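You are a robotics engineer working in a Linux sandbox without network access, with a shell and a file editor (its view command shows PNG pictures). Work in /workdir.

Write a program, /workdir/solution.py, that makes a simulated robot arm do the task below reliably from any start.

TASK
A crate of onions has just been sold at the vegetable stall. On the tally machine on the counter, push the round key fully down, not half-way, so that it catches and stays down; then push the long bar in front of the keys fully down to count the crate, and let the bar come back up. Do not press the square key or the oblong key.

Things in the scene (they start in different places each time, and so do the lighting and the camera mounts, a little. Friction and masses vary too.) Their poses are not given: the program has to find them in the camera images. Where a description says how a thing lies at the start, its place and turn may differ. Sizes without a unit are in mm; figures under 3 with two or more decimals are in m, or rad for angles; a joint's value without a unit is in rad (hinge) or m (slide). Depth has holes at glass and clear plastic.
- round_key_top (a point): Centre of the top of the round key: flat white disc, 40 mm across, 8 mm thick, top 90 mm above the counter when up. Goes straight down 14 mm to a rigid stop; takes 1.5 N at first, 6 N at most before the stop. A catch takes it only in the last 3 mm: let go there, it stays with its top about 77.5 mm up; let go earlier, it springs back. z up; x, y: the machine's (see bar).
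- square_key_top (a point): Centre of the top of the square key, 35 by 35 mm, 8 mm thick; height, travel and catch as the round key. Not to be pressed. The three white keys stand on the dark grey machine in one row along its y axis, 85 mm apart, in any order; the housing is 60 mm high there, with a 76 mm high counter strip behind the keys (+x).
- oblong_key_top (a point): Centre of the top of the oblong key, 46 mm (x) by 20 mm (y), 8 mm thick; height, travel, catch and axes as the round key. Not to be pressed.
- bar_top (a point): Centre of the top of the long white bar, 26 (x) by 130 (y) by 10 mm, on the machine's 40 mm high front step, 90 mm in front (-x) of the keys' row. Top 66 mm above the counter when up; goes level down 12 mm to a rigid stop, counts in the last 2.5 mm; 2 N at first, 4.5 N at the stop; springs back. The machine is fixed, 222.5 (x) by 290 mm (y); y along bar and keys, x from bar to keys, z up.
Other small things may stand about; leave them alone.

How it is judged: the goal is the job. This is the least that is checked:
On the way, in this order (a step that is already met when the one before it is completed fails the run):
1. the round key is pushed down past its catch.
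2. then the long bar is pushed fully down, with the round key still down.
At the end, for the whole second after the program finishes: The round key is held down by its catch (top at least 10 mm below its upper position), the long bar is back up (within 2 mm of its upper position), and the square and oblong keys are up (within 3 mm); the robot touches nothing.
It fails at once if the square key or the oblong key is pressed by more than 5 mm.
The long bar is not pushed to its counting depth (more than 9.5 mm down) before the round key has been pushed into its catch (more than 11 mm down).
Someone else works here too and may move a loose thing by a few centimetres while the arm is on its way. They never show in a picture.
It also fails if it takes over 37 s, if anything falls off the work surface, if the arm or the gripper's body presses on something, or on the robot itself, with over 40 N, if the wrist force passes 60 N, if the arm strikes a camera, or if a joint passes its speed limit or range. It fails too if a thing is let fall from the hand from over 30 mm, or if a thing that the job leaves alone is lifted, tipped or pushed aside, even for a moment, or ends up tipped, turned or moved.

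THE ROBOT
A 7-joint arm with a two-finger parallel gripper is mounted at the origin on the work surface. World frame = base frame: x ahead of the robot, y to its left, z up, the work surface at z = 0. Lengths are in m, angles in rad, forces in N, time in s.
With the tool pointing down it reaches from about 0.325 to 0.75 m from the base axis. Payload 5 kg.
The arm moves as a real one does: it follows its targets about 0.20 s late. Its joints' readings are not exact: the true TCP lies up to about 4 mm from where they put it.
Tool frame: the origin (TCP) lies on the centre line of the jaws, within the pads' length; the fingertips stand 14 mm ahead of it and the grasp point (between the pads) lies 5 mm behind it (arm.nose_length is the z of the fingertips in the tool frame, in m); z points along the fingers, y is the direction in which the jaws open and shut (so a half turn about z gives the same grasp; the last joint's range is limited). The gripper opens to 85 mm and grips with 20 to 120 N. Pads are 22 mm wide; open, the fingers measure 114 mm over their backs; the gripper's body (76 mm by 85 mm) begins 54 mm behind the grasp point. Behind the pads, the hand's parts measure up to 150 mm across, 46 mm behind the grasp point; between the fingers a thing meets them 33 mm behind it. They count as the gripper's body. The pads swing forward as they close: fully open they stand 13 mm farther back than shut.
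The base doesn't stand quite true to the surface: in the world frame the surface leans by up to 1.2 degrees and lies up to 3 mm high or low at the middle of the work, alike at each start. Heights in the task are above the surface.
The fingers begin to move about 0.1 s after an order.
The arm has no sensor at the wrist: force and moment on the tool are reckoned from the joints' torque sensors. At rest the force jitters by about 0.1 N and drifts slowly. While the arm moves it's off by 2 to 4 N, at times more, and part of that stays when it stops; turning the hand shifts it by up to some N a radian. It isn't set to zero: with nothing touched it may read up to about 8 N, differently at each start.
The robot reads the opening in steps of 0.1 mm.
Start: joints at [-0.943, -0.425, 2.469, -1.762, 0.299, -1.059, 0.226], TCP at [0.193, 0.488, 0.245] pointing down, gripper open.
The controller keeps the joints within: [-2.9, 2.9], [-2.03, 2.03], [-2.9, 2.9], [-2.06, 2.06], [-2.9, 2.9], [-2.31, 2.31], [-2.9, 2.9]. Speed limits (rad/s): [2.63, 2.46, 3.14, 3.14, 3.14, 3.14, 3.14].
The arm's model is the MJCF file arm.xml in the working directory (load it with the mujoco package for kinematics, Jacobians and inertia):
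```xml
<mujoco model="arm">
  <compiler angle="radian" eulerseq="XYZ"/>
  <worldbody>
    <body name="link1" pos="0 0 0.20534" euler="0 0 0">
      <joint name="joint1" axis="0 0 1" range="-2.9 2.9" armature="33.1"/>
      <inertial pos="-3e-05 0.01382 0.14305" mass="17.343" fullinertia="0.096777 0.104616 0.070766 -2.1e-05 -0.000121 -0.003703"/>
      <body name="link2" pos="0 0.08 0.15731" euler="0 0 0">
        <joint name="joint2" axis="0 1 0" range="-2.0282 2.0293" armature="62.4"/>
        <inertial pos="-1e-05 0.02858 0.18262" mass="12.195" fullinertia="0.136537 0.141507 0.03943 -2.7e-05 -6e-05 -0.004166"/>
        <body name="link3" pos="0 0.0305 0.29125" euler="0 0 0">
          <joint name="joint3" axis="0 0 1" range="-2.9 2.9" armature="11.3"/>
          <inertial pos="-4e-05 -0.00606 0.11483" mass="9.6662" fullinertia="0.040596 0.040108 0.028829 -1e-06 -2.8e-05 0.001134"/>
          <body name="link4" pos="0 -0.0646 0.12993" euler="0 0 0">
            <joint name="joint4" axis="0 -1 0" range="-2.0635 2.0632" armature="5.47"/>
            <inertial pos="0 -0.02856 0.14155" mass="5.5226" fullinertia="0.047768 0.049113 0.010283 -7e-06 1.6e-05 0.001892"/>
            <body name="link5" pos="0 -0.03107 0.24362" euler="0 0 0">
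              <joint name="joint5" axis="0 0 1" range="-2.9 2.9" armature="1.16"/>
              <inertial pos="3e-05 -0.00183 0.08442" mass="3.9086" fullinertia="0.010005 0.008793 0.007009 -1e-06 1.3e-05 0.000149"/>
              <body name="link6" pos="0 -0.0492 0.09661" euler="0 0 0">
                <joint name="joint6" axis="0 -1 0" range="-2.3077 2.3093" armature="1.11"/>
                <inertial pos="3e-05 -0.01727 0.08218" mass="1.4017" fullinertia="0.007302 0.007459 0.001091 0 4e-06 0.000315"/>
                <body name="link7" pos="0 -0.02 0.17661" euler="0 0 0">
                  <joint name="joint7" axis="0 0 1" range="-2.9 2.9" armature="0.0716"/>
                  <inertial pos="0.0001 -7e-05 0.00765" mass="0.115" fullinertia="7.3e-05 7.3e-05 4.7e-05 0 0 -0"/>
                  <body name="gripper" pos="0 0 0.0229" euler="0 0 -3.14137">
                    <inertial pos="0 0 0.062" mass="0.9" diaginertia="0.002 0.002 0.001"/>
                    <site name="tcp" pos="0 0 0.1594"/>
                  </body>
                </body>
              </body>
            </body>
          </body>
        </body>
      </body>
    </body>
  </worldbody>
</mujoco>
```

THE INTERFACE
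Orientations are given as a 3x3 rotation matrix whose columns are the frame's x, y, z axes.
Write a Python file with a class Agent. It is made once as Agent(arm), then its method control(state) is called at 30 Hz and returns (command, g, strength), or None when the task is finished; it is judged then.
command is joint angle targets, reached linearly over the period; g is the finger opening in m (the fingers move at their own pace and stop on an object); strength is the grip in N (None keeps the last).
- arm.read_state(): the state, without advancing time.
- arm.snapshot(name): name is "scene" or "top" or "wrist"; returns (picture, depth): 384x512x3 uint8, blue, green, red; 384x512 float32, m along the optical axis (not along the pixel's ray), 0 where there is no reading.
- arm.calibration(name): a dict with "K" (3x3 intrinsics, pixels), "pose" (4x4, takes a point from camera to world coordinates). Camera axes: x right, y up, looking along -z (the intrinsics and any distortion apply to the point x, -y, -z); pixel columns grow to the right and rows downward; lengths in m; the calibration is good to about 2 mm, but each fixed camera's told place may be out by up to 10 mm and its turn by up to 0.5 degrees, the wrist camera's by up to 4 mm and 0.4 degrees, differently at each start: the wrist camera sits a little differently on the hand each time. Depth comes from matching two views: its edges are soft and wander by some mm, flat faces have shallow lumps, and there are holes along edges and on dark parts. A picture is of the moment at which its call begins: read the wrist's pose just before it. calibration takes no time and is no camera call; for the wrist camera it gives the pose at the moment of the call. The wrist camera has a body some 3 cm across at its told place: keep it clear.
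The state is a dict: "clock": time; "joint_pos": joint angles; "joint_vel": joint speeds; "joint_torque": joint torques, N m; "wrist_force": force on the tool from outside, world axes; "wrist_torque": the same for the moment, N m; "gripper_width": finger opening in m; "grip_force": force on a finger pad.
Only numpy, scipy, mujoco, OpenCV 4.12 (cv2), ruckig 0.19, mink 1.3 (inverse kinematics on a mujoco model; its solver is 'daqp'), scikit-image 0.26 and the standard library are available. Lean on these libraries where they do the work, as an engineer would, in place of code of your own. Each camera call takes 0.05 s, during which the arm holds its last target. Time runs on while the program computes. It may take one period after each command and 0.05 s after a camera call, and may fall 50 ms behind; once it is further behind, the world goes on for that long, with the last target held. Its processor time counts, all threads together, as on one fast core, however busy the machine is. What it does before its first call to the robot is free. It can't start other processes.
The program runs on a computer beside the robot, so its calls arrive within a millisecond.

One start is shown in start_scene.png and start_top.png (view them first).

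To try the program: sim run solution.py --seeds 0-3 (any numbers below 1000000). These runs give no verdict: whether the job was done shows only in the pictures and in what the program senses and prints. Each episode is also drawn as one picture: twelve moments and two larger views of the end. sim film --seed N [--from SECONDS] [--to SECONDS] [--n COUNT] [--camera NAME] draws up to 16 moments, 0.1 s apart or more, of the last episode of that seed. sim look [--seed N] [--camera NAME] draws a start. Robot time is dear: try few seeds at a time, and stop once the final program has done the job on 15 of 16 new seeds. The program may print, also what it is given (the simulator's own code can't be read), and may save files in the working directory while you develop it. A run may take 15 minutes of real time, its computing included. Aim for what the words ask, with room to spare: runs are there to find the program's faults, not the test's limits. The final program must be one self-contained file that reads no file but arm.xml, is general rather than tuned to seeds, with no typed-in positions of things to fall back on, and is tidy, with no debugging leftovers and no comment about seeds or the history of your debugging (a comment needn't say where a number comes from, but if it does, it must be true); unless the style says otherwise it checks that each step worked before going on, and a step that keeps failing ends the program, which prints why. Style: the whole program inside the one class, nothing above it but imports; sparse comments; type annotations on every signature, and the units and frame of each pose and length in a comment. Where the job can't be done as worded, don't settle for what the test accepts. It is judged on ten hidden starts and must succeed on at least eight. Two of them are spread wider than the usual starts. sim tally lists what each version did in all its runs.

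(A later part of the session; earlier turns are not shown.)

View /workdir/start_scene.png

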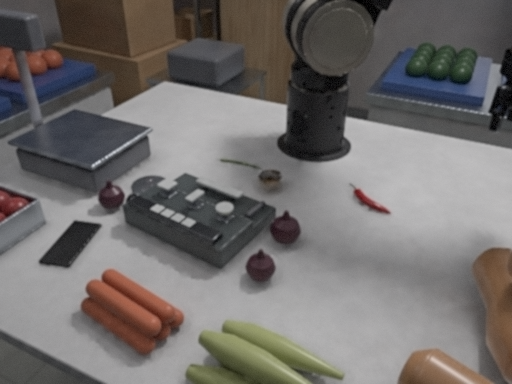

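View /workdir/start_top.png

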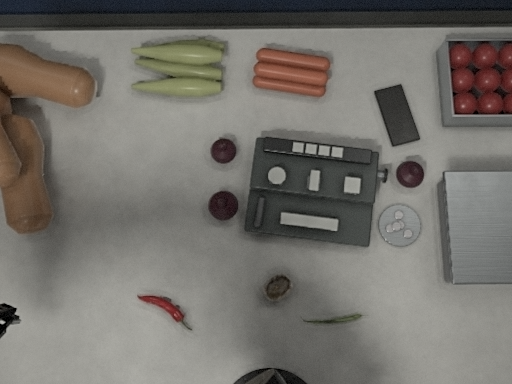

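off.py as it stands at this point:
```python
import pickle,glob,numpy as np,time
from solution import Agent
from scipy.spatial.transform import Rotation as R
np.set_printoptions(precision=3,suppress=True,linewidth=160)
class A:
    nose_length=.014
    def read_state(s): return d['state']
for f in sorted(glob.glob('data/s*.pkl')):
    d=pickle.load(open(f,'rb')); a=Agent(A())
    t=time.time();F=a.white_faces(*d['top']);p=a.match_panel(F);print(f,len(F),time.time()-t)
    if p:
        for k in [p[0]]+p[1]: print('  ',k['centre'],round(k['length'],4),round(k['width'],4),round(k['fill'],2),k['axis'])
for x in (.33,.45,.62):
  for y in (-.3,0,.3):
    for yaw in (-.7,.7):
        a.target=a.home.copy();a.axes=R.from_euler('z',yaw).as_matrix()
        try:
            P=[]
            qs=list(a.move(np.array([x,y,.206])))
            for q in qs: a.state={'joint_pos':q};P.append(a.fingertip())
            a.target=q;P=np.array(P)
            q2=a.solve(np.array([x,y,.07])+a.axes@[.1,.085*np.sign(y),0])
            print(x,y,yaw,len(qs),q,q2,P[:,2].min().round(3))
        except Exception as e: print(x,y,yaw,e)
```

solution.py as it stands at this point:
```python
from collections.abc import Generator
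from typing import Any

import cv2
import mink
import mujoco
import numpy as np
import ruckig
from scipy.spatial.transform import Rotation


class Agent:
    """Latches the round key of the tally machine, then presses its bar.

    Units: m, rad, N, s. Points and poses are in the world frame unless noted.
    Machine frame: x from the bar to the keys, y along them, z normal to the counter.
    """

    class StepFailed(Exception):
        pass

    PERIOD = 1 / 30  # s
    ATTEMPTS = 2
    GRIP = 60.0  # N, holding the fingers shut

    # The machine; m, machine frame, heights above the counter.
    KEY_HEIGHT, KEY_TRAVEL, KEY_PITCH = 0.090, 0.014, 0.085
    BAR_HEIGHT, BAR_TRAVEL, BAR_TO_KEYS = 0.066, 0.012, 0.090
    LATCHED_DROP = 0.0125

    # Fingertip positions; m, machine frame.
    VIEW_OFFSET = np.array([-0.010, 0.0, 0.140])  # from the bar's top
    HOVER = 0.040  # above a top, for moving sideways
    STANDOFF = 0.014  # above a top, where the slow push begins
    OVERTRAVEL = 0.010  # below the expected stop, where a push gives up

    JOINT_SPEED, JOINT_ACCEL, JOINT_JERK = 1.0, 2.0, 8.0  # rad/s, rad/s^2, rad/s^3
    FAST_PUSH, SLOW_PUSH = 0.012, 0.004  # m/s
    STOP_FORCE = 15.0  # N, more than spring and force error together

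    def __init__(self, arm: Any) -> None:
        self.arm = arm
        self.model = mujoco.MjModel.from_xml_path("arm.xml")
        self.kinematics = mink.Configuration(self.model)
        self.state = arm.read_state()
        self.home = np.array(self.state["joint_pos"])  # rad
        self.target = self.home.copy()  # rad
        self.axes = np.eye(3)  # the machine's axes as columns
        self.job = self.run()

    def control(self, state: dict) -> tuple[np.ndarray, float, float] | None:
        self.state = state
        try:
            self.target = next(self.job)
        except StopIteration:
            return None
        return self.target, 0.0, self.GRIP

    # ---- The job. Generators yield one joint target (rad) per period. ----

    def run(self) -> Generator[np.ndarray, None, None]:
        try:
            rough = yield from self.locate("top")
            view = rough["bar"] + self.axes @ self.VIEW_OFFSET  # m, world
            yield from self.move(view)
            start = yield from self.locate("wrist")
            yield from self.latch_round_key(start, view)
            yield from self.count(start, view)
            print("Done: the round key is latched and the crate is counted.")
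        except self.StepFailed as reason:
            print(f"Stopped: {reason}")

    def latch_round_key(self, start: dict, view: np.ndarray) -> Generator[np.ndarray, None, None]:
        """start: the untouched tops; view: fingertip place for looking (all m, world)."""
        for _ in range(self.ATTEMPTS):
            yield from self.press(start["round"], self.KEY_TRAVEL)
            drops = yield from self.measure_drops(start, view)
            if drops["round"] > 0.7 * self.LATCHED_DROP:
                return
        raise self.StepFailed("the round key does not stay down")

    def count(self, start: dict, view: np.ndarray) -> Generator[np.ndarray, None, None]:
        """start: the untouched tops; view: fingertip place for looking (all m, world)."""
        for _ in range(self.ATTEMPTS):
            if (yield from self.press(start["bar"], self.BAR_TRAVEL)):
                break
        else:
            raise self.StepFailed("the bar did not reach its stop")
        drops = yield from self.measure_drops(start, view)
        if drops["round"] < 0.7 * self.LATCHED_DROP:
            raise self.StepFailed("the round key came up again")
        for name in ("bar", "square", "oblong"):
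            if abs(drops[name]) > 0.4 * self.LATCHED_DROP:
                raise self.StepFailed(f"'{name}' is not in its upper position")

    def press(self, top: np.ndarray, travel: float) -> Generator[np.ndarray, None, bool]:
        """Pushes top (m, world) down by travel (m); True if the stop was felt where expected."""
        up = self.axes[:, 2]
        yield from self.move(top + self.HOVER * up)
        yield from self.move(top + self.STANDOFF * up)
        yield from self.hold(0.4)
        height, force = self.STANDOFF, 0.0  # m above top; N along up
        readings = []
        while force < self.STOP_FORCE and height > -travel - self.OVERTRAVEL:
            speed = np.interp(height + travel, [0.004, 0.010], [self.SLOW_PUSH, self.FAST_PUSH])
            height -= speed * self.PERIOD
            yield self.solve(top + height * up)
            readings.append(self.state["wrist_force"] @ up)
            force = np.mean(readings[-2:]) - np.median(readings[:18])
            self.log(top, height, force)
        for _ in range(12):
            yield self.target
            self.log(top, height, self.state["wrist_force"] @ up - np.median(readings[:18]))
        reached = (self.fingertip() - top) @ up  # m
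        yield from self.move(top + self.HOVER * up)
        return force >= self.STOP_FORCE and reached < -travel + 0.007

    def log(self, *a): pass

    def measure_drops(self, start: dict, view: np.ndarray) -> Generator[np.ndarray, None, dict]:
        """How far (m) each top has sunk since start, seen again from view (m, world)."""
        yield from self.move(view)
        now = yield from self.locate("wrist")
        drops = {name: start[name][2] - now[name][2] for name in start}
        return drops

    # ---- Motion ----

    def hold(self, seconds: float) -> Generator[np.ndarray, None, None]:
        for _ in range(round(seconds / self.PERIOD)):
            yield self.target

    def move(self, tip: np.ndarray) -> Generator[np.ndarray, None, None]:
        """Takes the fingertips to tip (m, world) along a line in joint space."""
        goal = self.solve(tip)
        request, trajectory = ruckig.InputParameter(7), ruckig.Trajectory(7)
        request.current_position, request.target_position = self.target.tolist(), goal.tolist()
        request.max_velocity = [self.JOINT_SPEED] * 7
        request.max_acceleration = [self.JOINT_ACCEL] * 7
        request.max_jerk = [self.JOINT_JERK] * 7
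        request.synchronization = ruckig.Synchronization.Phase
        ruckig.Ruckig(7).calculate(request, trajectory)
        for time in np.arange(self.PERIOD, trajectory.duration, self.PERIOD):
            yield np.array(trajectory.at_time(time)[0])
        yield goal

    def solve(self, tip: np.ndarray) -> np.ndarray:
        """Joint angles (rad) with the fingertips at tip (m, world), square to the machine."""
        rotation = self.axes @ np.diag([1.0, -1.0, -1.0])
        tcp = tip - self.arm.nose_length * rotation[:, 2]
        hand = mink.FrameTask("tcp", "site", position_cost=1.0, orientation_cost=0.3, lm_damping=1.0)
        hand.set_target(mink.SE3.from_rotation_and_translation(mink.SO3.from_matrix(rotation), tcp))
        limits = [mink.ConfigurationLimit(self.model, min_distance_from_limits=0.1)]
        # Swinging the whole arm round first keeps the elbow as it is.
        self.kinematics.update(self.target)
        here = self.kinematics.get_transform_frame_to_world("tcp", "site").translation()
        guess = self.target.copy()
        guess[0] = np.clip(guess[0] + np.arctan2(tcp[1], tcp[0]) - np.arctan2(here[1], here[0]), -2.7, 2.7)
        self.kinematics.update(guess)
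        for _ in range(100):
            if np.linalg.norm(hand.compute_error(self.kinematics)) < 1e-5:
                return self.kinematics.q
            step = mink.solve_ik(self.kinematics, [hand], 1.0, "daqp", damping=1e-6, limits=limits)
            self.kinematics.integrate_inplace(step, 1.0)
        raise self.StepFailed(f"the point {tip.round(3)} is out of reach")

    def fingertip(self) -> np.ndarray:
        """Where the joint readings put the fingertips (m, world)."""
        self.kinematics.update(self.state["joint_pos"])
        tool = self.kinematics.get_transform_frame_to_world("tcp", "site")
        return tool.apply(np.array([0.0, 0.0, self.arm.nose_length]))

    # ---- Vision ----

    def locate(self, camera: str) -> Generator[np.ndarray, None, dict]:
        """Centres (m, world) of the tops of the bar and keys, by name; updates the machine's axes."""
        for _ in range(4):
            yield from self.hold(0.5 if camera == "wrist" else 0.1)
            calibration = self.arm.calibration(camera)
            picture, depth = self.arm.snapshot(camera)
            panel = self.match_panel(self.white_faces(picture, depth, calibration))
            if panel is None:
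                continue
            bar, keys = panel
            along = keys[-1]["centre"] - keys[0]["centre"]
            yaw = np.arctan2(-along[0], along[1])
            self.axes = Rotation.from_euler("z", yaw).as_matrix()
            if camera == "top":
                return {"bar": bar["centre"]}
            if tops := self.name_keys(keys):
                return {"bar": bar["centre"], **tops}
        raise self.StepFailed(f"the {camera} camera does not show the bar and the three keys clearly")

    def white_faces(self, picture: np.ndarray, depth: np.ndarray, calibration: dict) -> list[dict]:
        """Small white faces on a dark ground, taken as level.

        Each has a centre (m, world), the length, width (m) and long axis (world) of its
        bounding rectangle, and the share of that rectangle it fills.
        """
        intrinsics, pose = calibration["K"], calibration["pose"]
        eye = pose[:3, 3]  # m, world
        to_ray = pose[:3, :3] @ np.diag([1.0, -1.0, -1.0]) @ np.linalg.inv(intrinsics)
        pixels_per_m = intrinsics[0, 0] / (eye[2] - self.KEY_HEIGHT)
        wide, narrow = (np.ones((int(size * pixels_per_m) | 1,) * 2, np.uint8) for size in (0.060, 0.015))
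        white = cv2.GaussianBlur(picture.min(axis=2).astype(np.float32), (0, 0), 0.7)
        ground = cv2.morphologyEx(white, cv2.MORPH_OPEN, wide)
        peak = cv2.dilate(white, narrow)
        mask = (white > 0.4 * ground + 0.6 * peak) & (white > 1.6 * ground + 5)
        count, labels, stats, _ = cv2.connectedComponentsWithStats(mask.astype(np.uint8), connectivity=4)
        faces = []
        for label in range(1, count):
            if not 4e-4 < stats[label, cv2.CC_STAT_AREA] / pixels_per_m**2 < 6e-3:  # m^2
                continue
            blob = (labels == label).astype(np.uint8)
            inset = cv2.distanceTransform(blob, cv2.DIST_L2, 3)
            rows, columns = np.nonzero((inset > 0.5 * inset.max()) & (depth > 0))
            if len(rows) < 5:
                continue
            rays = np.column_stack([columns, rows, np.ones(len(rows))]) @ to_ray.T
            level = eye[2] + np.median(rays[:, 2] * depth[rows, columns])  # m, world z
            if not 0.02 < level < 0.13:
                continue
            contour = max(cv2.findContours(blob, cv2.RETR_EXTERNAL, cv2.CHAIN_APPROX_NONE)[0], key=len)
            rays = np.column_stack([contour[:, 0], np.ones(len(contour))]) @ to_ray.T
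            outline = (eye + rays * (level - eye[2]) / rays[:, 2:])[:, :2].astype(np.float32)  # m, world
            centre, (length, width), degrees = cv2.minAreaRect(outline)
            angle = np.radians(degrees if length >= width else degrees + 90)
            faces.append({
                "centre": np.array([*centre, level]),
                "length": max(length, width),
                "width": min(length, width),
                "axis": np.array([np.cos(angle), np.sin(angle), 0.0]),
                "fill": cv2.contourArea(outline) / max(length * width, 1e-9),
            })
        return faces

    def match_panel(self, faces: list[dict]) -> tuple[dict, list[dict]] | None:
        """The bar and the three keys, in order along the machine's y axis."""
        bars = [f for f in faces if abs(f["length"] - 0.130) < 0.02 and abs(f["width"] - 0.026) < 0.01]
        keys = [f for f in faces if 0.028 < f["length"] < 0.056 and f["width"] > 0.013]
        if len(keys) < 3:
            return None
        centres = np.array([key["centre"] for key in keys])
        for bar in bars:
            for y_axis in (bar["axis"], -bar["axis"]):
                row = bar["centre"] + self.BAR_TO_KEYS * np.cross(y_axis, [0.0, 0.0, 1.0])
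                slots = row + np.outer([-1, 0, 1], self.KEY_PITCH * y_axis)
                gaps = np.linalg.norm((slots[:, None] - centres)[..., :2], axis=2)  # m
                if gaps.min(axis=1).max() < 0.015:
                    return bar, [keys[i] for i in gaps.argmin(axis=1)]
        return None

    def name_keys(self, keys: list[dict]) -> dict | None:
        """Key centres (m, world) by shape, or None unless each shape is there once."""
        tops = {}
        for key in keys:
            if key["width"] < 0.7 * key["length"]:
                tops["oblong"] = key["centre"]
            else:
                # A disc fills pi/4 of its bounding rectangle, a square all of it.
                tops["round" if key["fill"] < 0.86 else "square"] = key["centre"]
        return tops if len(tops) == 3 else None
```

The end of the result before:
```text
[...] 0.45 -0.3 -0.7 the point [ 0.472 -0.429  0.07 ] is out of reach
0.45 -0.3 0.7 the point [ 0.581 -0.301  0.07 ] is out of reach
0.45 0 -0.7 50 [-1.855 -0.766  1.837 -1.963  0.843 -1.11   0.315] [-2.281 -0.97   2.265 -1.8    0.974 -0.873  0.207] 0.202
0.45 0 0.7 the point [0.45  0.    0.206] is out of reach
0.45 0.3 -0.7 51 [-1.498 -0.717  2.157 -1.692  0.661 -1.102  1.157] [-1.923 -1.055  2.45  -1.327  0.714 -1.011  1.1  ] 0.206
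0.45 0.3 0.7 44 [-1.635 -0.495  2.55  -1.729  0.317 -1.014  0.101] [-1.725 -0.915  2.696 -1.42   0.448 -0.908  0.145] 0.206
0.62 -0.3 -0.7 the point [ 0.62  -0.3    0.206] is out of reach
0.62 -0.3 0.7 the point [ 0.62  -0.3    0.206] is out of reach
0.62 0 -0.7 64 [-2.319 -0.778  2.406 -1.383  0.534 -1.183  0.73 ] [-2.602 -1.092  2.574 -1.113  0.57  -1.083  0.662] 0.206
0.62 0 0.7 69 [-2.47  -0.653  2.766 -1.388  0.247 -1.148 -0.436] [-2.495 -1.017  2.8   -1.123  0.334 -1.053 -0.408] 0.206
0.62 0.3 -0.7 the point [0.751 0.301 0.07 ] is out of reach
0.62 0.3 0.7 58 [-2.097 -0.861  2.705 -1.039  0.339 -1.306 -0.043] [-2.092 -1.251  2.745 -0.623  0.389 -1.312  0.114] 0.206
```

```bash
cd /workdir; python - <<'E'
s=open('solution.py').read()
a=s.index("        # Swinging the whole"); b=s.index("        for _ in range(100):")
s=s[:a]+"        self.kinematics.update(self.target if guess is None else guess)\n"+s[b:]
s=s.replace("def solve(self, tip: np.ndarray) ->","def solve(self, tip: np.ndarray, guess: np.ndarray | None = None) ->")
s=s.replace("def move(self, tip: np.ndarray) ->","def move(self, tip: np.ndarray, guess: np.ndarray | None = None) ->").replace("goal = self.solve(tip)","goal = self.solve(tip, guess)")
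s=s.replace("min_distance_from_limits=0.1","min_distance_from_limits=0.06").replace("orientation_cost=0.3, lm_damping=1.0","orientation_cost=0.3, lm_damping=1.0")
s=s.replace("""            yield from self.move(view)
            start""","""            yield from self.move(view, self.elbow_up(view))
            start""")
s=s.replace('''    def fingertip(self)''','''    def elbow_up(self, tip: np.ndarray) -> np.ndarray:
        """Rough joint angles (rad) facing tip (m, world), well away from the joint limits."""
        bearing = np.arctan2(tip[1], tip[0])
        yaw = np.arctan2(self.axes[1, 0], self.axes[0, 0])
        return np.array([bearing, 0.3, 0.0, -1.7, 0.0, -1.14, np.clip(bearing - yaw, -2.7, 2.7)])

    def fingertip(self)''')
s=s.replace("""        self.home = np.array(self.state["joint_pos"])  # rad
        self.target = self.home.copy()  # rad
""","""        self.target = np.array(self.state["joint_pos"])  # rad
""")
s=s.replace("= 1.0, 2.0, 8.0","= 1.2, 2.0, 8.0")
open('solution.py','w').write(s)
s=open('off.py').read()
s=s.replace("a.home.copy()","d['state']['joint_pos'].copy()").replace("a.move(np.array([x,y,.206]))","a.move(np.array([x,y,.206]),a.elbow_up(np.array([x,y,.206])))").replace("    if p:","    if 0:")
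s=s.replace("print(x,y,yaw,len(qs),q,q2,","q3=a.solve(np.array([x,y,.045])+a.axes@[.01,0,0]);print(x,y,yaw,len(qs),q,q3,np.hypot(*P[:,:2].T).min().round(3),P[:,2].max().round(3),").replace("(.33,.45,.62)","(.34,.39,.45,.58)")
open('off.py','w').write(s)
E
python off.py
```

```text
data/s0.pkl 19 0.04293489456176758
data/s1.pkl 19 0.05097675323486328
data/s2.pkl 10 0.027456045150756836
data/s3.pkl 13 0.050445556640625
data/s4.pkl 17 0.0643622875213623
data/s5.pkl 16 0.03784584999084473
0.34 -0.3 -0.7 87 [-0.627  0.375  0.032 -1.735 -0.014 -1.032  0.11 ] [-0.624  0.659  0.026 -1.86  -0.028 -0.623  0.119] 0.453 0.38 0.206
0.34 -0.3 0.7 87 [-0.627  0.375  0.032 -1.735 -0.014 -1.032 -1.29 ] [-0.597  0.648  0.022 -1.886 -0.023 -0.608 -1.261] 0.453 0.38 0.206
0.34 0 -0.7 92 [ 0.315  0.199 -0.175 -2.003  0.043 -0.943  0.818] [ 0.439  0.71  -0.437 -2.003  0.559 -0.547  0.308] 0.34 0.351 0.206
0.34 0 0.7 92 [ 0.315  0.199 -0.175 -2.003  0.043 -0.943 -0.582] [ 0.476  0.71  -0.437 -2.003  0.559 -0.547 -1.055] 0.34 0.351 0.206
0.34 0.3 -0.7 87 [ 0.819  0.375  0.032 -1.735 -0.014 -1.032  1.556] [ 0.806  0.648  0.021 -1.885 -0.022 -0.608  1.54 ] 0.453 0.38 0.206
0.34 0.3 0.7 87 [ 0.819  0.375  0.032 -1.735 -0.014 -1.032  0.156] [ 0.821  0.659  0.026 -1.86  -0.028 -0.623  0.164] 0.453 0.38 0.206
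0.39 -0.3 -0.7 86 [-0.589  0.446  0.062 -1.619 -0.03  -1.078  0.181] [-0.582  0.71   0.049 -1.738 -0.05  -0.696  0.194] 0.492 0.395 0.206
0.39 -0.3 0.7 86 [-0.589  0.446  0.062 -1.619 -0.03  -1.078 -1.219] [-0.556  0.699  0.044 -1.763 -0.045 -0.681 -1.188] 0.492 0.395 0.206
0.39 0 -0.7 88 [ 0.149  0.256 -0.012 -1.913  0.004 -0.973  0.836] [ 0.207  0.619 -0.117 -2.003  0.135 -0.526  0.695] 0.39 0.358 0.206
0.39 0 0.7 88 [ 0.149  0.256 -0.012 -1.913  0.004 -0.973 -0.564] [ 0.24   0.619 -0.117 -2.003  0.135 -0.526 -0.673] 0.39 0.358 0.206
0.39 0.3 -0.7 86 [ 0.723  0.446  0.062 -1.619 -0.03  -1.078  1.493] [ 0.716  0.699  0.043 -1.762 -0.044 -0.681  1.484] 0.492 0.395 0.206
0.39 0.3 0.7 86 [ 0.723  0.446  0.062 -1.619 -0.03  -1.078  0.093] [ 0.731  0.71   0.049 -1.738 -0.05  -0.696  0.107] 0.492 0.395 0.206
0.45 -0.3 -0.7 85 [-0.554  0.539  0.103 -1.459 -0.058 -1.146  0.259] [-0.544  0.779  0.083 -1.574 -0.082 -0.792  0.273] 0.525 0.417 0.206
0.45 -0.3 0.7 85 [-0.554  0.539  0.103 -1.459 -0.058 -1.146 -1.141] [-0.52   0.768  0.078 -1.598 -0.077 -0.778 -1.109] 0.525 0.417 0.206
0.45 0 -0.7 87 [ 0.099  0.368  0.03  -1.745 -0.013 -1.028  0.833] [ 0.089  0.652  0.023 -1.878 -0.024 -0.613  0.826] 0.45 0.378 0.206
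0.45 0 0.7 87 [ 0.099  0.368  0.03  -1.745 -0.013 -1.028 -0.567] [ 0.116  0.651  0.023 -1.878 -0.025 -0.613 -0.545] 0.45 0.378 0.206
0.45 0.3 -0.7 85 [ 0.622  0.539  0.103 -1.459 -0.058 -1.146  1.435] [ 0.621  0.769  0.077 -1.598 -0.076 -0.778  1.431] 0.525 0.417 0.206
0.45 0.3 0.7 85 [ 0.622  0.539  0.103 -1.459 -0.058 -1.146  0.035] [ 0.636  0.779  0.083 -1.574 -0.082 -0.792  0.053] 0.525 0.417 0.206
0.58 -0.3 -0.7 82 [-0.503  0.78   0.235 -1.006 -0.168 -1.372  0.399] [-0.495  0.971  0.198 -1.129 -0.188 -1.058  0.411] 0.525 0.483 0.206
0.58 -0.3 0.7 82 [-0.503  0.78   0.235 -1.006 -0.168 -1.372 -1.001] [-0.475  0.959  0.191 -1.157 -0.181 -1.042 -0.973] 0.525 0.483 0.206
0.58 0 -0.7 84 [ 0.01   0.617  0.142 -1.319 -0.088 -1.212  0.857] [ 0.014  0.836  0.114 -1.441 -0.111 -0.871  0.862] 0.525 0.437 0.206
0.58 0 0.7 84 [ 0.01   0.617  0.142 -1.319 -0.088 -1.212 -0.543] [ 0.035  0.836  0.115 -1.441 -0.111 -0.871 -0.516] 0.525 0.437 0.206
0.58 0.3 -0.7 82 [ 0.452  0.78   0.235 -1.006 -0.168 -1.372  1.354] [ 0.452  0.959  0.19  -1.156 -0.18  -1.042  1.353] 0.525 0.483 0.206
0.58 0.3 0.7 82 [ 0.452  0.78   0.235 -1.006 -0.168 -1.372 -0.046] [ 0.466  0.971  0.199 -1.129 -0.188 -1.058 -0.028] 0.525 0.483 0.206
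```

```bash
cd /workdir; cat > dbg_tail.py <<'E'

import pickle, os, time
Base=Agent
class Agent(Base):
    def __init__(s,arm):
        s.L=[];s.S=[];s.tag=f"{time.time():.3f}"[-9:]
        super().__init__(arm)
    def control(s,state):
        r=super().control(state)
        k=s.kinematics; 
        tip=s.fingertip(); s.state={'joint_pos':s.target}; cmd=s.fingertip(); s.state=state
        s.L.append([state['clock'],*tip,*cmd,*state['wrist_force'],state['gripper_width']])
        if r is None:
            pickle.dump((np.array(s.L),s.S),open(f'/workdir/data/r{s.tag}.pkl','wb'));print('tag',s.tag)
        return r
    def white_faces(s,*a):
        s.S.append(a); return super().white_faces(*a)
    def name_keys(s,keys):
        print('  keys',[(round(k['length']*1e3),round(k['width']*1e3),round(k['fill'],2)) for k in keys]); return super().name_keys(keys)
    def locate(s,c):
        r=yield from super().locate(c); print(c,{k:(v*1e3).round(1).tolist() for k,v in r.items()},'yaw',round(np.degrees(np.arctan2(s.axes[1,0],s.axes[0,0]))));return r
    def measure_drops(s,*a):
        r=yield from super().measure_drops(*a); print('  DROPS',{k:round(float(v)*1e3,1) for k,v in r.items()});return r
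    def press(s,top,travel):
        n=len(s.L); r=yield from super().press(top,travel); L=np.array(s.L[n:]); i=L[:,3].argmin()
        print('  PRESS',r,'lowest',((L[i,1:4]-top)*1e3).round(1));return r
E
cat > plot.py <<'E'
import pickle,sys,glob,os,numpy as np,cv2
f=sorted(glob.glob('data/r*.pkl'),key=os.path.getmtime)[-1]
L,S=pickle.load(open(f,'rb'))
np.set_printoptions(precision=2,suppress=True,linewidth=160)
for r in L[::2]:
    if r[6]<0.112: print(f"{r[0]:.2f} z {r[3]*1e3:.1f} cmd {r[6]*1e3:.1f} F",r[7:10])
ims=[s[0] for s in S[1:]]
hs=[]
for im,dep,c in S[1:]:
    K=c['K'];P=c['pose'];v,u=np.mgrid[:384,:512]
    p=np.stack([(u-K[0,2])/K[0,0]*dep,-(v-K[1,2])/K[1,1]*dep,-dep],-1)@P[:3,:3].T+P[:3,3]
    h=cv2.applyColorMap(np.clip((p[...,2]-.03)/.08*255,0,255).astype(np.uint8),cv2.COLORMAP_TURBO);h[dep==0]=0;hs.append(h)
cv2.imwrite('w.png',np.vstack([np.hstack(ims),np.hstack(hs)]))
E
cat solution.py dbg_tail.py > dbg.py; sim run dbg.py --seeds 0; python plot.py; ls pics
```

View /workdir/w.png

```text
seed 0: ran (22.17 s)
  peaks (forces smoothed over 0.04 s; joint_speed as a share of its limit): {'wrist_N': 34.4, 'joint_speed': 0.38}
  printed:
    top {'bar': [438.9, -90.4, 67.8]} yaw -2
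      keys [(45, 22, 0.93), (39, 39, 0.77), (34, 33, 0.97)]
    wrist {'bar': [430.3, -93.8, 66.3], 'oblong': [517.2, -180.3, 89.3], 'round': [520.0, -96.5, 88.7], 'square': [522.8, -11.7, 87.6]} yaw -2
      PRESS True lowest [  0.1  -0.1 -15.2]
      keys [(45, 22, 0.92), (39, 39, 0.77), (34, 33, 0.96)]
    wrist {'bar': [429.5, -93.9, 66.3], 'oblong': [516.9, -180.2, 89.2], 'round': [519.8, -96.7, 76.3], 'square': [522.6, -11.9, 87.7]} yaw -2
      DROPS {'bar': 0.0, 'oblong': 0.1, 'round': 12.4, 'square': -0.2}
      PRESS True lowest [  0.   -0.1 -13.2]
      keys [(45, 22, 0.93), (39, 38, 0.78), (34, 34, 0.97)]
    wrist {'bar': [429.5, -93.9, 66.3], 'oblong': [517.0, -180.3, 89.4], 'round': [519.9, -96.7, 76.4], 'square': [522.9, -11.8, 87.7]} yaw -2
      DROPS {'bar': 0.0, 'oblong': -0.1, 'round': 12.3, 'square': -0.1}
    Done: the round key is latched and the crate is counted.
    tag 14463.919
seed 0 drawn, picture: /workdir/pics/film_7_0.png
1 run
4.97 z 130.4 cmd 111.2 F [ 4.46 -3.66 -1.97]
5.03 z 126.7 cmd 106.6 F [ 6.59 -3.67 -0.16]
5.10 z 120.7 cmd 103.8 F [ 4.47 -3.25 -1.47]
5.17 z 113.8 cmd 102.8 F [ 4.96 -4.45 -0.38]
5.23 z 107.5 cmd 102.7 F [ 6.17 -3.04 -2.85]
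5.30 z 103.3 cmd 102.7 F [ 6.57 -2.28 -3.59]
5.37 z 101.4 cmd 102.7 F [ 4.94 -2.77 -1.89]
5.43 z 101.4 cmd 102.7 F [ 5.48 -4.59 -2.06]
5.50 z 102.3 cmd 102.7 F [ 5.66 -3.55 -2.85]
5.57 z 103.3 cmd 102.7 F [ 5.38 -3.64 -2.36]
5.63 z 103.9 cmd 102.7 F [ 4.79 -3.07 -2.55]
5.70 z 103.9 cmd 101.9 F [ 5.1  -3.67 -2.83]
5.77 z 103.8 cmd 101.1 F [ 5.05 -3.21 -2.24]
5.83 z 103.4 cmd 100.3 F [ 5.28 -2.55 -2.74]
5.90 z 102.6 cmd 99.5 F [ 5.42 -4.04 -2.05]
5.97 z 101.6 cmd 98.7 F [ 5.65 -4.23 -1.8 ]
6.03 z 100.6 cmd 97.9 F [ 5.55 -2.43 -2.58]
6.10 z 99.5 cmd 97.1 F [ 5.37 -1.89 -3.4 ]
6.17 z 98.6 cmd 96.3 F [ 6.17 -2.73 -2.39]
6.23 z 97.9 cmd 95.5 F [ 6.12 -4.29 -2.62]
6.30 z 97.2 cmd 94.7 F [ 5.76 -2.83 -2.49]
6.37 z 96.5 cmd 93.9 F [ 6.48 -2.97 -1.96]
6.43 z 95.7 cmd 93.1 F [ 5.82 -3.39 -1.56]
6.50 z 94.9 cmd 92.3 F [ 5.09 -3.6  -1.2 ]
6.57 z 94.1 cmd 91.5 F [ 4.99 -3.33 -2.12]
6.63 z 93.3 cmd 90.7 F [ 5.18 -2.91 -1.54]
6.70 z 92.5 cmd 89.9 F [ 5.96 -2.03 -2.3 ]
6.77 z 91.6 cmd 89.1 F [ 4.71 -3.04 -2.71]
6.83 z 90.8 cmd 88.3 F [ 4.78 -2.94 -3.04]
6.90 z 90.1 cmd 87.5 F [ 5.04 -2.68 -0.71]
6.97 z 89.3 cmd 86.7 F [ 4.6  -3.29 -1.68]
7.03 z 88.5 cmd 85.9 F [ 5.23 -4.   -3.12]
7.10 z 87.7 cmd 85.1 F [ 4.29 -2.64 -0.49]
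7.17 z 86.9 cmd 84.3 F [ 5.08 -2.63  0.39]
7.23 z 86.1 cmd 83.5 F [ 5.83 -2.28 -1.  ]
7.30 z 85.3 cmd 82.8 F [ 5.68 -4.47 -1.08]
7.37 z 84.5 cmd 82.2 F [ 5.   -3.88 -0.43]
7.43 z 83.7 cmd 81.6 F [ 5.6  -4.94 -0.93]
7.50 z 83.0 cmd 81.1 F [ 5.88 -3.78  2.03]
7.57 z 82.5 cmd 80.6 F [ 4.69 -2.3   6.15]
7.63 z 82.0 cmd 80.2 F [ 4.3  -2.18  5.9 ]
7.70 z 81.5 cmd 79.8 F [ 4.19 -1.87  6.31]
7.77 z 81.0 cmd 79.4 F [ 4.3  -1.83  6.52]
7.83 z 80.6 cmd 79.1 F [ 3.64 -2.23  7.58]
7.90 z 80.2 cmd 78.8 F [ 4.53 -2.68  4.13]
7.97 z 79.7 cmd 78.5 F [ 4.15 -3.92  2.54]
8.03 z 79.3 cmd 78.3 F [ 4.79 -3.47  1.5 ]
8.10 z 78.9 cmd 78.0 F [ 5.29 -3.04  0.83]
8.17 z 78.6 cmd 77.7 F [ 5.09 -3.48  0.57]
8.23 z 78.3 cmd 77.5 F [ 4.63 -4.14  0.85]
8.30 z 78.1 cmd 77.2 F [ 4.52 -4.1   0.8 ]
8.37 z 77.8 cmd 76.9 F [ 4.83 -4.58  0.47]
8.43 z 77.6 cmd 76.7 F [ 4.3  -4.06  0.9 ]
8.50 z 77.3 cmd 76.4 F [ 5.22 -3.65  0.22]
8.57 z 77.0 cmd 76.1 F [ 5.15 -3.49 -0.03]
8.63 z 76.7 cmd 75.9 F [ 4.88 -3.88 -1.23]
8.70 z 76.5 cmd 75.6 F [ 4.97 -3.6  -1.06]
8.77 z 76.2 cmd 75.3 F [ 5.72 -3.53 -1.94]
8.83 z 75.9 cmd 75.1 F [ 5.42 -3.15 -1.76]
8.90 z 75.6 cmd 74.8 F [ 5.21 -3.17 -0.54]
8.97 z 75.4 cmd 74.5 F [ 4.49 -3.54  0.79]
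9.03 z 75.2 cmd 74.3 F [ 4.06 -4.07  0.7 ]
9.10 z 75.0 cmd 74.0 F [ 3.8  -3.87  0.35]
9.17 z 74.7 cmd 73.7 F [ 4.22 -3.43  0.76]
9.23 z 74.4 cmd 73.5 F [ 3.92 -3.66  1.23]
9.30 z 74.1 cmd 73.2 F [ 4.57 -3.55  1.68]
9.37 z 73.8 cmd 72.9 F [ 4.67 -2.63  5.89]
9.43 z 73.7 cmd 72.7 F [ 2.41 -1.89 12.49]
9.50 z 73.6 cmd 72.7 F [ 1.46 -1.25 16.27]
9.57 z 73.5 cmd 72.7 F [ 0.16 -0.95 20.14]
9.63 z 73.5 cmd 72.7 F [-0.72 -0.55 23.28]
9.70 z 73.5 cmd 72.7 F [-1.15 -0.88 24.52]
9.77 z 73.4 cmd 72.7 F [-1.44 -0.86 24.83]
9.83 z 73.4 cmd 72.7 F [-1.33 -0.89 25.12]
9.90 z 73.4 cmd 72.8 F [-1.43 -0.82 25.24]
9.97 z 73.4 cmd 74.0 F [-1.48 -0.97 25.27]
10.03 z 73.4 cmd 77.2 F [-1.45 -0.94 25.28]
10.10 z 73.5 cmd 83.2 F [-0.94 -0.78 24.45]
10.17 z 74.0 cmd 91.2 F [ 8.02 -2.75  0.2 ]
10.23 z 76.0 cmd 100.3 F [ 6.11 -4.25 -2.69]
10.30 z 80.4 cmd 109.5 F [ 6.   -3.31 -2.33]
13.08 z 137.5 cmd 110.3 F [ 5.69 -2.81 -1.19]
13.15 z 126.3 cmd 107.5 F [ 6.65 -2.24 -2.83]
13.22 z 117.2 cmd 106.5 F [ 6.09 -3.52 -3.29]
13.28 z 110.9 cmd 106.3 F [ 5.26 -4.83 -2.61]
13.35 z 107.5 cmd 106.3 F [ 4.71 -3.08 -1.82]
13.42 z 106.5 cmd 105.8 F [ 3.9  -2.06 -1.97]
13.48 z 106.9 cmd 104.0 F [ 4.15 -2.78 -2.  ]
13.55 z 107.5 cmd 100.3 F [ 5.18 -2.56 -2.3 ]
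13.62 z 107.4 cmd 95.4 F [ 5.55 -4.21 -2.21]
13.68 z 106.1 cmd 90.1 F [ 5.22 -3.82 -1.47]
13.75 z 102.9 cmd 85.4 F [ 7.04 -3.16 -1.91]
13.82 z 98.0 cmd 82.1 F [ 4.96 -4.03 -1.94]
13.88 z 92.1 cmd 80.6 F [ 5.54 -1.72 -1.41]
13.95 z 86.4 cmd 80.3 F [ 3.92 -2.66 -1.41]
14.02 z 82.0 cmd 80.3 F [ 6.17 -3.27 -3.95]
14.08 z 79.7 cmd 80.3 F [ 5.07 -3.28 -2.1 ]
14.15 z 79.2 cmd 80.3 F [ 5.22 -2.96 -2.23]
14.22 z 79.8 cmd 80.3 F [ 4.75 -3.47 -1.97]
14.28 z 80.7 cmd 80.3 F [ 4.99 -3.65 -1.98]
14.35 z 81.3 cmd 80.3 F [ 5.63 -3.43 -2.48]
14.42 z 81.5 cmd 79.9 F [ 5.56 -4.06 -1.92]
14.48 z 81.4 cmd 79.1 F [ 5.51 -4.29 -1.88]
14.55 z 81.1 cmd 78.3 F [ 4.69 -4.34 -2.09]
14.62 z 80.6 cmd 77.5 F [ 5.41 -4.42 -2.54]
14.68 z 79.7 cmd 76.7 F [ 5.36 -2.73 -3.38]
14.75 z 78.7 cmd 75.9 F [ 5.34 -3.68 -2.9 ]
14.82 z 77.7 cmd 75.1 F [ 5.68 -3.85 -1.99]
14.88 z 76.7 cmd 74.3 F [ 6.45 -4.17 -2.  ]
14.95 z 75.9 cmd 73.5 F [ 5.74 -3.21 -2.15]
15.02 z 75.2 cmd 72.7 F [ 5.62 -3.14 -2.02]
15.08 z 74.5 cmd 71.9 F [ 4.94 -3.7  -1.38]
15.15 z 73.8 cmd 71.1 F [ 3.97 -4.05 -1.62]
15.22 z 73.0 cmd 70.3 F [ 5.   -4.17 -1.06]
15.28 z 72.2 cmd 69.5 F [ 5.74 -4.25 -1.76]
15.35 z 71.4 cmd 68.7 F [ 5.48 -3.93 -2.49]
15.42 z 70.5 cmd 67.9 F [ 4.59 -3.73 -2.35]
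15.48 z 69.7 cmd 67.1 F [ 4.02 -3.64 -1.81]
15.55 z 68.9 cmd 66.3 F [ 4.88 -4.57 -2.67]
15.62 z 68.1 cmd 65.5 F [ 7.03 -3.84 -1.51]
15.68 z 67.3 cmd 64.7 F [ 7.18 -2.67 -2.19]
15.75 z 66.6 cmd 63.9 F [ 6.7  -3.01 -1.92]
15.82 z 65.8 cmd 63.2 F [ 5.29 -2.98 -2.56]
15.88 z 65.0 cmd 62.5 F [ 4.32 -2.49  0.01]
15.95 z 64.2 cmd 61.9 F [ 4.72 -2.02 -0.01]
16.02 z 63.4 cmd 61.3 F [ 4.85 -2.62  0.33]
16.08 z 62.7 cmd 60.8 F [ 5.26 -2.57  0.34]
16.15 z 62.1 cmd 60.3 F [ 4.49 -3.38 -0.06]
16.22 z 61.5 cmd 59.9 F [ 4.63 -3.43  1.  ]
16.28 z 61.0 cmd 59.5 F [ 4.03 -3.34  1.15]
16.35 z 60.5 cmd 59.1 F [ 2.75 -4.25  1.97]
16.42 z 60.1 cmd 58.8 F [ 3.41 -3.85  0.64]
16.48 z 59.7 cmd 58.5 F [ 4.77 -3.56  0.8 ]
16.55 z 59.3 cmd 58.2 F [ 5.01 -3.37  0.79]
16.62 z 58.9 cmd 57.9 F [ 4.24 -3.72  0.84]
16.68 z 58.6 cmd 57.7 F [ 3.68 -3.58  0.66]
16.75 z 58.3 cmd 57.4 F [ 3.38 -3.39  0.51]
16.82 z 58.1 cmd 57.1 F [ 3.99 -3.8  -0.08]
16.88 z 57.8 cmd 56.9 F [ 4.65 -4.28  1.23]
16.95 z 57.5 cmd 56.6 F [ 4.35 -5.16  0.38]
17.02 z 57.3 cmd 56.3 F [ 4.22 -5.28  1.37]
17.08 z 57.0 cmd 56.1 F [ 4.14 -4.05  2.57]
17.15 z 56.7 cmd 55.8 F [ 3.79 -4.41  2.01]
17.22 z 56.4 cmd 55.5 F [ 3.73 -4.47  1.73]
17.28 z 56.2 cmd 55.3 F [ 4.14 -5.14  1.42]
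17.35 z 55.9 cmd 55.0 F [ 4.1  -5.18  1.59]
17.42 z 55.6 cmd 54.7 F [ 3.98 -5.83  1.33]
17.48 z 55.4 cmd 54.5 F [ 3.23 -6.4   1.13]
17.55 z 55.1 cmd 54.2 F [ 3.12 -6.36  0.49]
17.62 z 54.8 cmd 53.9 F [ 2.67 -5.86 -0.2 ]
17.68 z 54.6 cmd 53.7 F [ 2.46 -5.19  0.13]
17.75 z 54.3 cmd 53.4 F [ 2.08 -4.55  0.85]
17.82 z 54.0 cmd 53.1 F [ 2.24 -3.85  1.35]
17.88 z 53.8 cmd 52.9 F [ 2.68 -4.18  0.89]
17.95 z 53.5 cmd 52.6 F [ 2.78 -4.78  5.89]
18.02 z 53.3 cmd 52.5 F [ 2.16 -2.76 16.22]
18.08 z 53.2 cmd 52.5 F [ 0.79 -0.98 23.85]
18.15 z 53.1 cmd 52.5 F [-0.31 -0.15 28.33]
18.22 z 53.1 cmd 52.5 F [-1.46  0.25 30.24]
18.28 z 53.1 cmd 52.5 F [-1.49  0.35 30.71]
18.35 z 53.1 cmd 52.5 F [-1.74 -0.57 31.36]
18.42 z 53.1 cmd 52.5 F [-1.78 -0.66 31.4 ]
18.48 z 53.1 cmd 53.0 F [-1.76 -0.73 31.49]
18.55 z 53.1 cmd 54.8 F [-1.72 -0.7  31.56]
18.62 z 53.1 cmd 58.8 F [-1.84 -0.77 31.54]
18.68 z 53.3 cmd 65.2 F [ 3.43 -0.96 19.79]
18.75 z 54.3 cmd 73.1 F [ 7.07 -3.56  0.45]
18.82 z 57.1 cmd 81.7 F [ 6.6  -3.6  -0.53]
18.88 z 62.3 cmd 90.1 F [ 7.58 -3.67 -1.7 ]
18.95 z 69.8 cmd 97.3 F [ 5.78 -4.49 -3.6 ]
19.02 z 78.9 cmd 102.5 F [ 6.17 -4.28 -2.43]
19.08 z 88.3 cmd 105.2 F [ 5.91 -2.73 -1.49]
19.15 z 96.6 cmd 106.2 F [ 6.1  -3.92 -2.36]
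19.22 z 102.6 cmd 106.3 F [ 6.7  -2.47 -0.66]
19.28 z 105.8 cmd 106.5 F [ 5.33 -3.47 -2.79]
19.35 z 106.6 cmd 107.4 F [ 4.19 -4.27 -3.54]
19.42 z 106.1 cmd 110.1 F [ 5.76 -3.3  -2.49]
film_7_0.png
```

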